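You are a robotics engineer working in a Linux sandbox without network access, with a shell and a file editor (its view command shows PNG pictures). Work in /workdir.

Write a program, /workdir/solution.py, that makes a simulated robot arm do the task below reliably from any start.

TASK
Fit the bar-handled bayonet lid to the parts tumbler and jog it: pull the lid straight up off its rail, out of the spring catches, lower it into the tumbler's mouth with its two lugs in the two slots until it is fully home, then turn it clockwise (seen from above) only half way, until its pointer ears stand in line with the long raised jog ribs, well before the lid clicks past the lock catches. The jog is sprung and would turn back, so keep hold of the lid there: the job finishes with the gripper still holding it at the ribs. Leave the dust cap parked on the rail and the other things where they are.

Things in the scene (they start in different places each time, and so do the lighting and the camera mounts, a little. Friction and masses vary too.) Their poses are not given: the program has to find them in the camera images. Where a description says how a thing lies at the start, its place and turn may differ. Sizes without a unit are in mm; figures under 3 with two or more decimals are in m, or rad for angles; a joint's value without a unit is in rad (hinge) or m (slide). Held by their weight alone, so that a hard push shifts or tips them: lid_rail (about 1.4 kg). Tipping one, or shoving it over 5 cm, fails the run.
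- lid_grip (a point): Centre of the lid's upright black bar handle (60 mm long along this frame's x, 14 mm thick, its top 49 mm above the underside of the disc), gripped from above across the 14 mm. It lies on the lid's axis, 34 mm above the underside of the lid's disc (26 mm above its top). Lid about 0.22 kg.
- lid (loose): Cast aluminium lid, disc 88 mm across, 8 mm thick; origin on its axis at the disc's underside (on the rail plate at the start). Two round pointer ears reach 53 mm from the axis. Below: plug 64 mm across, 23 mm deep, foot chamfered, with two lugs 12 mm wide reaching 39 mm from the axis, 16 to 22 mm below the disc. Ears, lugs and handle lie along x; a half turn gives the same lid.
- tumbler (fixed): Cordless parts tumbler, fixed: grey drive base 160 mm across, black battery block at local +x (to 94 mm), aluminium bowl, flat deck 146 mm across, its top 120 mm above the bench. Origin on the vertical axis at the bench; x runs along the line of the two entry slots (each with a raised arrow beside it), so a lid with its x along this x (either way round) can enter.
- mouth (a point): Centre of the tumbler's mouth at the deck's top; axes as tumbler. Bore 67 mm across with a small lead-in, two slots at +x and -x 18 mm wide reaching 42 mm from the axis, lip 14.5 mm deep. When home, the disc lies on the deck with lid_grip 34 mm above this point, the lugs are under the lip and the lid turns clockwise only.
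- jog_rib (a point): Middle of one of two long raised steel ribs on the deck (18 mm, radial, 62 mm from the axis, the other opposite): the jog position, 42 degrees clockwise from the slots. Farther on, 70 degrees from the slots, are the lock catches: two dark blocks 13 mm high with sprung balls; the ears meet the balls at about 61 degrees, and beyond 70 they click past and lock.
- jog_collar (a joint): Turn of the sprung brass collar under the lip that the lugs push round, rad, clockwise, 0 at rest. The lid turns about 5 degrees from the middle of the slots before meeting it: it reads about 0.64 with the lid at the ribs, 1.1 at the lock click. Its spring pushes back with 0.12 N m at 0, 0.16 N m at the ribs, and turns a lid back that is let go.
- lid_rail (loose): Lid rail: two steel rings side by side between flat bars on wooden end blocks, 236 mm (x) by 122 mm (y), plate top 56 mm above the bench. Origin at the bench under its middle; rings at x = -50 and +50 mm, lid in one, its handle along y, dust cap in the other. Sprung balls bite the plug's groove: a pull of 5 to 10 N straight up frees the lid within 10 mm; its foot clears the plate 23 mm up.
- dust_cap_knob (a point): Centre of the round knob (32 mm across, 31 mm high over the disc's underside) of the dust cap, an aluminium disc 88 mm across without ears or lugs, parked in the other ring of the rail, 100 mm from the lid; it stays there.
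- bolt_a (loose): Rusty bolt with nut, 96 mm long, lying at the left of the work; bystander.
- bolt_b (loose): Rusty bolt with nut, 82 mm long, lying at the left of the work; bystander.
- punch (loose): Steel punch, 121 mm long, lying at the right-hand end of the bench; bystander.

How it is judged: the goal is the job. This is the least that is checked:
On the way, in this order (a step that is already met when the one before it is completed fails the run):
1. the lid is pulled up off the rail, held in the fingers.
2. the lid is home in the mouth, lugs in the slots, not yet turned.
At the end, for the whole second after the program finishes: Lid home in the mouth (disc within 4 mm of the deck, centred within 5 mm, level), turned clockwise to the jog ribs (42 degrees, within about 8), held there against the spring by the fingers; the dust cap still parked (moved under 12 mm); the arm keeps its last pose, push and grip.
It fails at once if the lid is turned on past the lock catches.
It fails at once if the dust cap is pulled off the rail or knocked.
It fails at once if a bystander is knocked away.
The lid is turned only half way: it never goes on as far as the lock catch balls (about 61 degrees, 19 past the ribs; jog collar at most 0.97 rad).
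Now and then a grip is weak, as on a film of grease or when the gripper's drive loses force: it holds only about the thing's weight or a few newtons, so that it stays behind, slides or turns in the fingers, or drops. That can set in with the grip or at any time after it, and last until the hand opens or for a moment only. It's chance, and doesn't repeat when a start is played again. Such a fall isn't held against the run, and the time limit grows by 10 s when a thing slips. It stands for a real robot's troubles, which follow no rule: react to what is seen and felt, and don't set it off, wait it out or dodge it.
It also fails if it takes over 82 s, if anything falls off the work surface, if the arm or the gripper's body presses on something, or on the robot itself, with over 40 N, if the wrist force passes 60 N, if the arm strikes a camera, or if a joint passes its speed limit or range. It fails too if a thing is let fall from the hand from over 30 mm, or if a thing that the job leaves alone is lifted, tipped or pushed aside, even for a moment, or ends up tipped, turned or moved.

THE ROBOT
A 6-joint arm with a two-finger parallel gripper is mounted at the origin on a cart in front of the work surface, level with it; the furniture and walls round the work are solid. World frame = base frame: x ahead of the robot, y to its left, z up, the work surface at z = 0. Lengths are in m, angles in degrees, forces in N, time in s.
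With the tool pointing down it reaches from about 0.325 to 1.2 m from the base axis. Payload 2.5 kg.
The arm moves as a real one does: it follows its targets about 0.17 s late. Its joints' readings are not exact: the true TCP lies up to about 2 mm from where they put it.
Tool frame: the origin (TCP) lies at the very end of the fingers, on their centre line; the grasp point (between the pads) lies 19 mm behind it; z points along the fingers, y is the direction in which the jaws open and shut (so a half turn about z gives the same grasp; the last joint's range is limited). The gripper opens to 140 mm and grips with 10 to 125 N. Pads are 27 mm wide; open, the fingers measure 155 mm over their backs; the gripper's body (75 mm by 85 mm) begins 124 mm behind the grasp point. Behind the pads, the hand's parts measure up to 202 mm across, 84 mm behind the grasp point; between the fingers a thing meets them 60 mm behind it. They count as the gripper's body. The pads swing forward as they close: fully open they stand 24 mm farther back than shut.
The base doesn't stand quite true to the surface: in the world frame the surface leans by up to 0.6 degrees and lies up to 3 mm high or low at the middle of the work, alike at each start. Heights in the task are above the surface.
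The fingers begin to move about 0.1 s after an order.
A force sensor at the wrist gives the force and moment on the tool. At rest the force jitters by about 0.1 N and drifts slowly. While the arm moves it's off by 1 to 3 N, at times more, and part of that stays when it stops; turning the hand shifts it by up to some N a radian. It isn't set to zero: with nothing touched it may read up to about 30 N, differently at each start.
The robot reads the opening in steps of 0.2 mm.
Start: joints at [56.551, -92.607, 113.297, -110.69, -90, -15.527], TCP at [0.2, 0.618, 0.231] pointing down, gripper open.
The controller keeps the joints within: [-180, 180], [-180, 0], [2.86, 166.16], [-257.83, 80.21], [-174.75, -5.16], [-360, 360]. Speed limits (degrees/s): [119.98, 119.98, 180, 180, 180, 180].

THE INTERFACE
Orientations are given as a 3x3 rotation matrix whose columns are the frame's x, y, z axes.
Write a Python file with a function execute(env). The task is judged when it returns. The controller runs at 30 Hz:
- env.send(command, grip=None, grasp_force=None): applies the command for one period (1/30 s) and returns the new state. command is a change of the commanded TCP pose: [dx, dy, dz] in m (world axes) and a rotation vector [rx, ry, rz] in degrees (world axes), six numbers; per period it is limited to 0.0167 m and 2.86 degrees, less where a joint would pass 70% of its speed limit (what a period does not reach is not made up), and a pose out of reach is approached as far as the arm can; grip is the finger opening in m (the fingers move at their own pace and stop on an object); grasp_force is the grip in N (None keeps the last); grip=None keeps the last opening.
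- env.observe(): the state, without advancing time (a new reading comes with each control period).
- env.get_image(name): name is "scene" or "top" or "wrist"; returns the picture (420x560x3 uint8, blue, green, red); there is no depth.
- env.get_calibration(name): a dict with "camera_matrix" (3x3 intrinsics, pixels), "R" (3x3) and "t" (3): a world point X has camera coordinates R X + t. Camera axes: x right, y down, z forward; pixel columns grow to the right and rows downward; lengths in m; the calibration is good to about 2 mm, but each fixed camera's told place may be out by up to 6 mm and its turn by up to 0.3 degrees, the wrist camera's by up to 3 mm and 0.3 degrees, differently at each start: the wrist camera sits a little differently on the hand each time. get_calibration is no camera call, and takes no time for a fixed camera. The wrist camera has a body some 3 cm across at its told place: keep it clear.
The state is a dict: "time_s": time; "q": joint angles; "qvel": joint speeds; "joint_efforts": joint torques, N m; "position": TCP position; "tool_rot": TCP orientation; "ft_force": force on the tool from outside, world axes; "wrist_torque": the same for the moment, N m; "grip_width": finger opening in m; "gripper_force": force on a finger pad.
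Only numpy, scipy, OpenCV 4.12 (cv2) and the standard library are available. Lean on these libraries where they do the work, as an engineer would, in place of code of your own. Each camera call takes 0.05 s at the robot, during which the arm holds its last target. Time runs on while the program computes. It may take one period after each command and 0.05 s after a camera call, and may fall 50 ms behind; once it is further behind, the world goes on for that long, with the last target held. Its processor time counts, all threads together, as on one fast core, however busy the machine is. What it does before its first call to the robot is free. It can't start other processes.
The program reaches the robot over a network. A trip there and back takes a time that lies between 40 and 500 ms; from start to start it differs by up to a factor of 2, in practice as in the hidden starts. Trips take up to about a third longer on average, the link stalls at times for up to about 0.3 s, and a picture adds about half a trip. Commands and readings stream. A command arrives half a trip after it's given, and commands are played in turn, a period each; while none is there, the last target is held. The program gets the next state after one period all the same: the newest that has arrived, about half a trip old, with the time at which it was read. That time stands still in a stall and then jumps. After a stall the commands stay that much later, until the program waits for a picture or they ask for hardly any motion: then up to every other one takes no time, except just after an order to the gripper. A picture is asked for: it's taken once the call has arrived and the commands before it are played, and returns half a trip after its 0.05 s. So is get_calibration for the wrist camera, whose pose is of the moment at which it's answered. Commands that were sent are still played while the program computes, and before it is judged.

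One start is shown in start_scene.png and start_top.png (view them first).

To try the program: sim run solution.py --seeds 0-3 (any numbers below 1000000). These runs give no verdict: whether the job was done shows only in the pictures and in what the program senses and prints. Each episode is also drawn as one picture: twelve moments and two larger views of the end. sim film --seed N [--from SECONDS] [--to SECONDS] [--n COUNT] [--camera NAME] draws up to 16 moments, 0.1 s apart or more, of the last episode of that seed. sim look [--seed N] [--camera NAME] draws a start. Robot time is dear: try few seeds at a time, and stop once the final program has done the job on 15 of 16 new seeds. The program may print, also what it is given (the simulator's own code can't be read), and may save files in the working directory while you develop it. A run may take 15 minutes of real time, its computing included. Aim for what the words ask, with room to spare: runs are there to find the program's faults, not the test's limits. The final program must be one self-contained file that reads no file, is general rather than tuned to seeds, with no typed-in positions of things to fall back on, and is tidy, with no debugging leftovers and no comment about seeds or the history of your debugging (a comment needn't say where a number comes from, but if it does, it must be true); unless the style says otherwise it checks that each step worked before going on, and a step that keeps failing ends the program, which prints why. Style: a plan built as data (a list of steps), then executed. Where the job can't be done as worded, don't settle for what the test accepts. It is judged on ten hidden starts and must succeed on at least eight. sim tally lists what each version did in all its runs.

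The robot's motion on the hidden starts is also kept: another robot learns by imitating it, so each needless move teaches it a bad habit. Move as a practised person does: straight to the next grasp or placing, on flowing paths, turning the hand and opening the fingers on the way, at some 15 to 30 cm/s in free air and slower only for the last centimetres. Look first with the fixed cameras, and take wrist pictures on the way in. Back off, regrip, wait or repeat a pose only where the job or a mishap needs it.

View /workdir/start_scene.png

View /workdir/start_top.png

```bash
cd /workdir; ls -la; sim --help; sim run --help; sim look --help; sim film --help; nproc; python3 -c "import cv2,scipy,numpy;print(cv2.__version__,scipy.__version__,numpy.__version__)"
```

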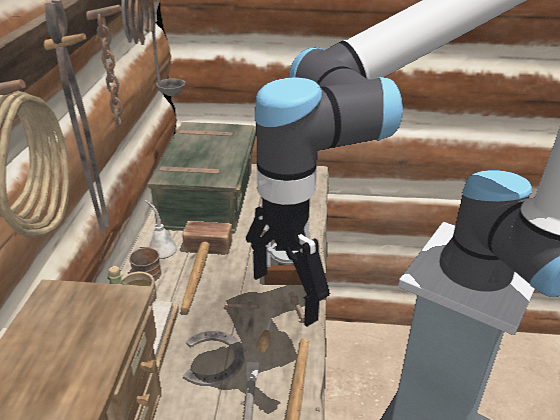

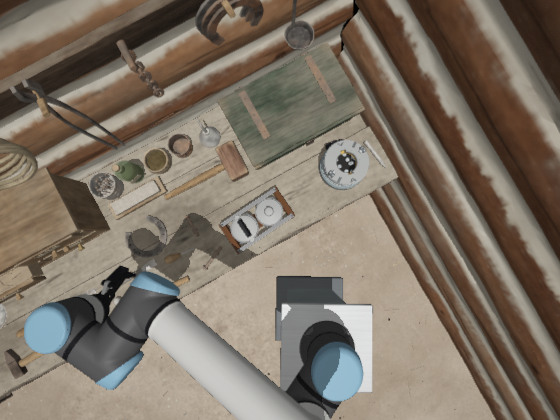

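```text
total 752
drwxr-xr-x  3 agent agent   4096 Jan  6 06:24 .
drwxr-xr-x 23 root  root    4096 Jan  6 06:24 ..
drwxr-xr-x  2 agent agent   4096 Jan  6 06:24 pics
-rw-r--r--  1 agent agent 399815 Jan  1  1970 start_scene.png
-rw-r--r--  1 agent agent 355742 Jan  1  1970 start_top.png
usage: sim [-h] {run,look,film,tally} ...

positional arguments:
  {run,look,film,tally}

options:
  -h, --help            show this help message and exit
usage: sim run [-h] [--seeds SEEDS] [--film] program

positional arguments:
  program

options:
  -h, --help     show this help message and exit
  --seeds SEEDS
  --film
usage: sim look [-h] [--seed SEED] [--camera CAMERA]

options:
  -h, --help       show this help message and exit
  --seed SEED
  --camera CAMERA
usage: sim film [-h] [--seed SEED] [--from START] [--to STOP] [--n N]
                [--camera CAMERA]

options:
  -h, --help       show this help message and exit
  --seed SEED
  --from START
  --to STOP
  --n N
  --camera CAMERA
4
4.12.0 1.16.1 2.3.5
```

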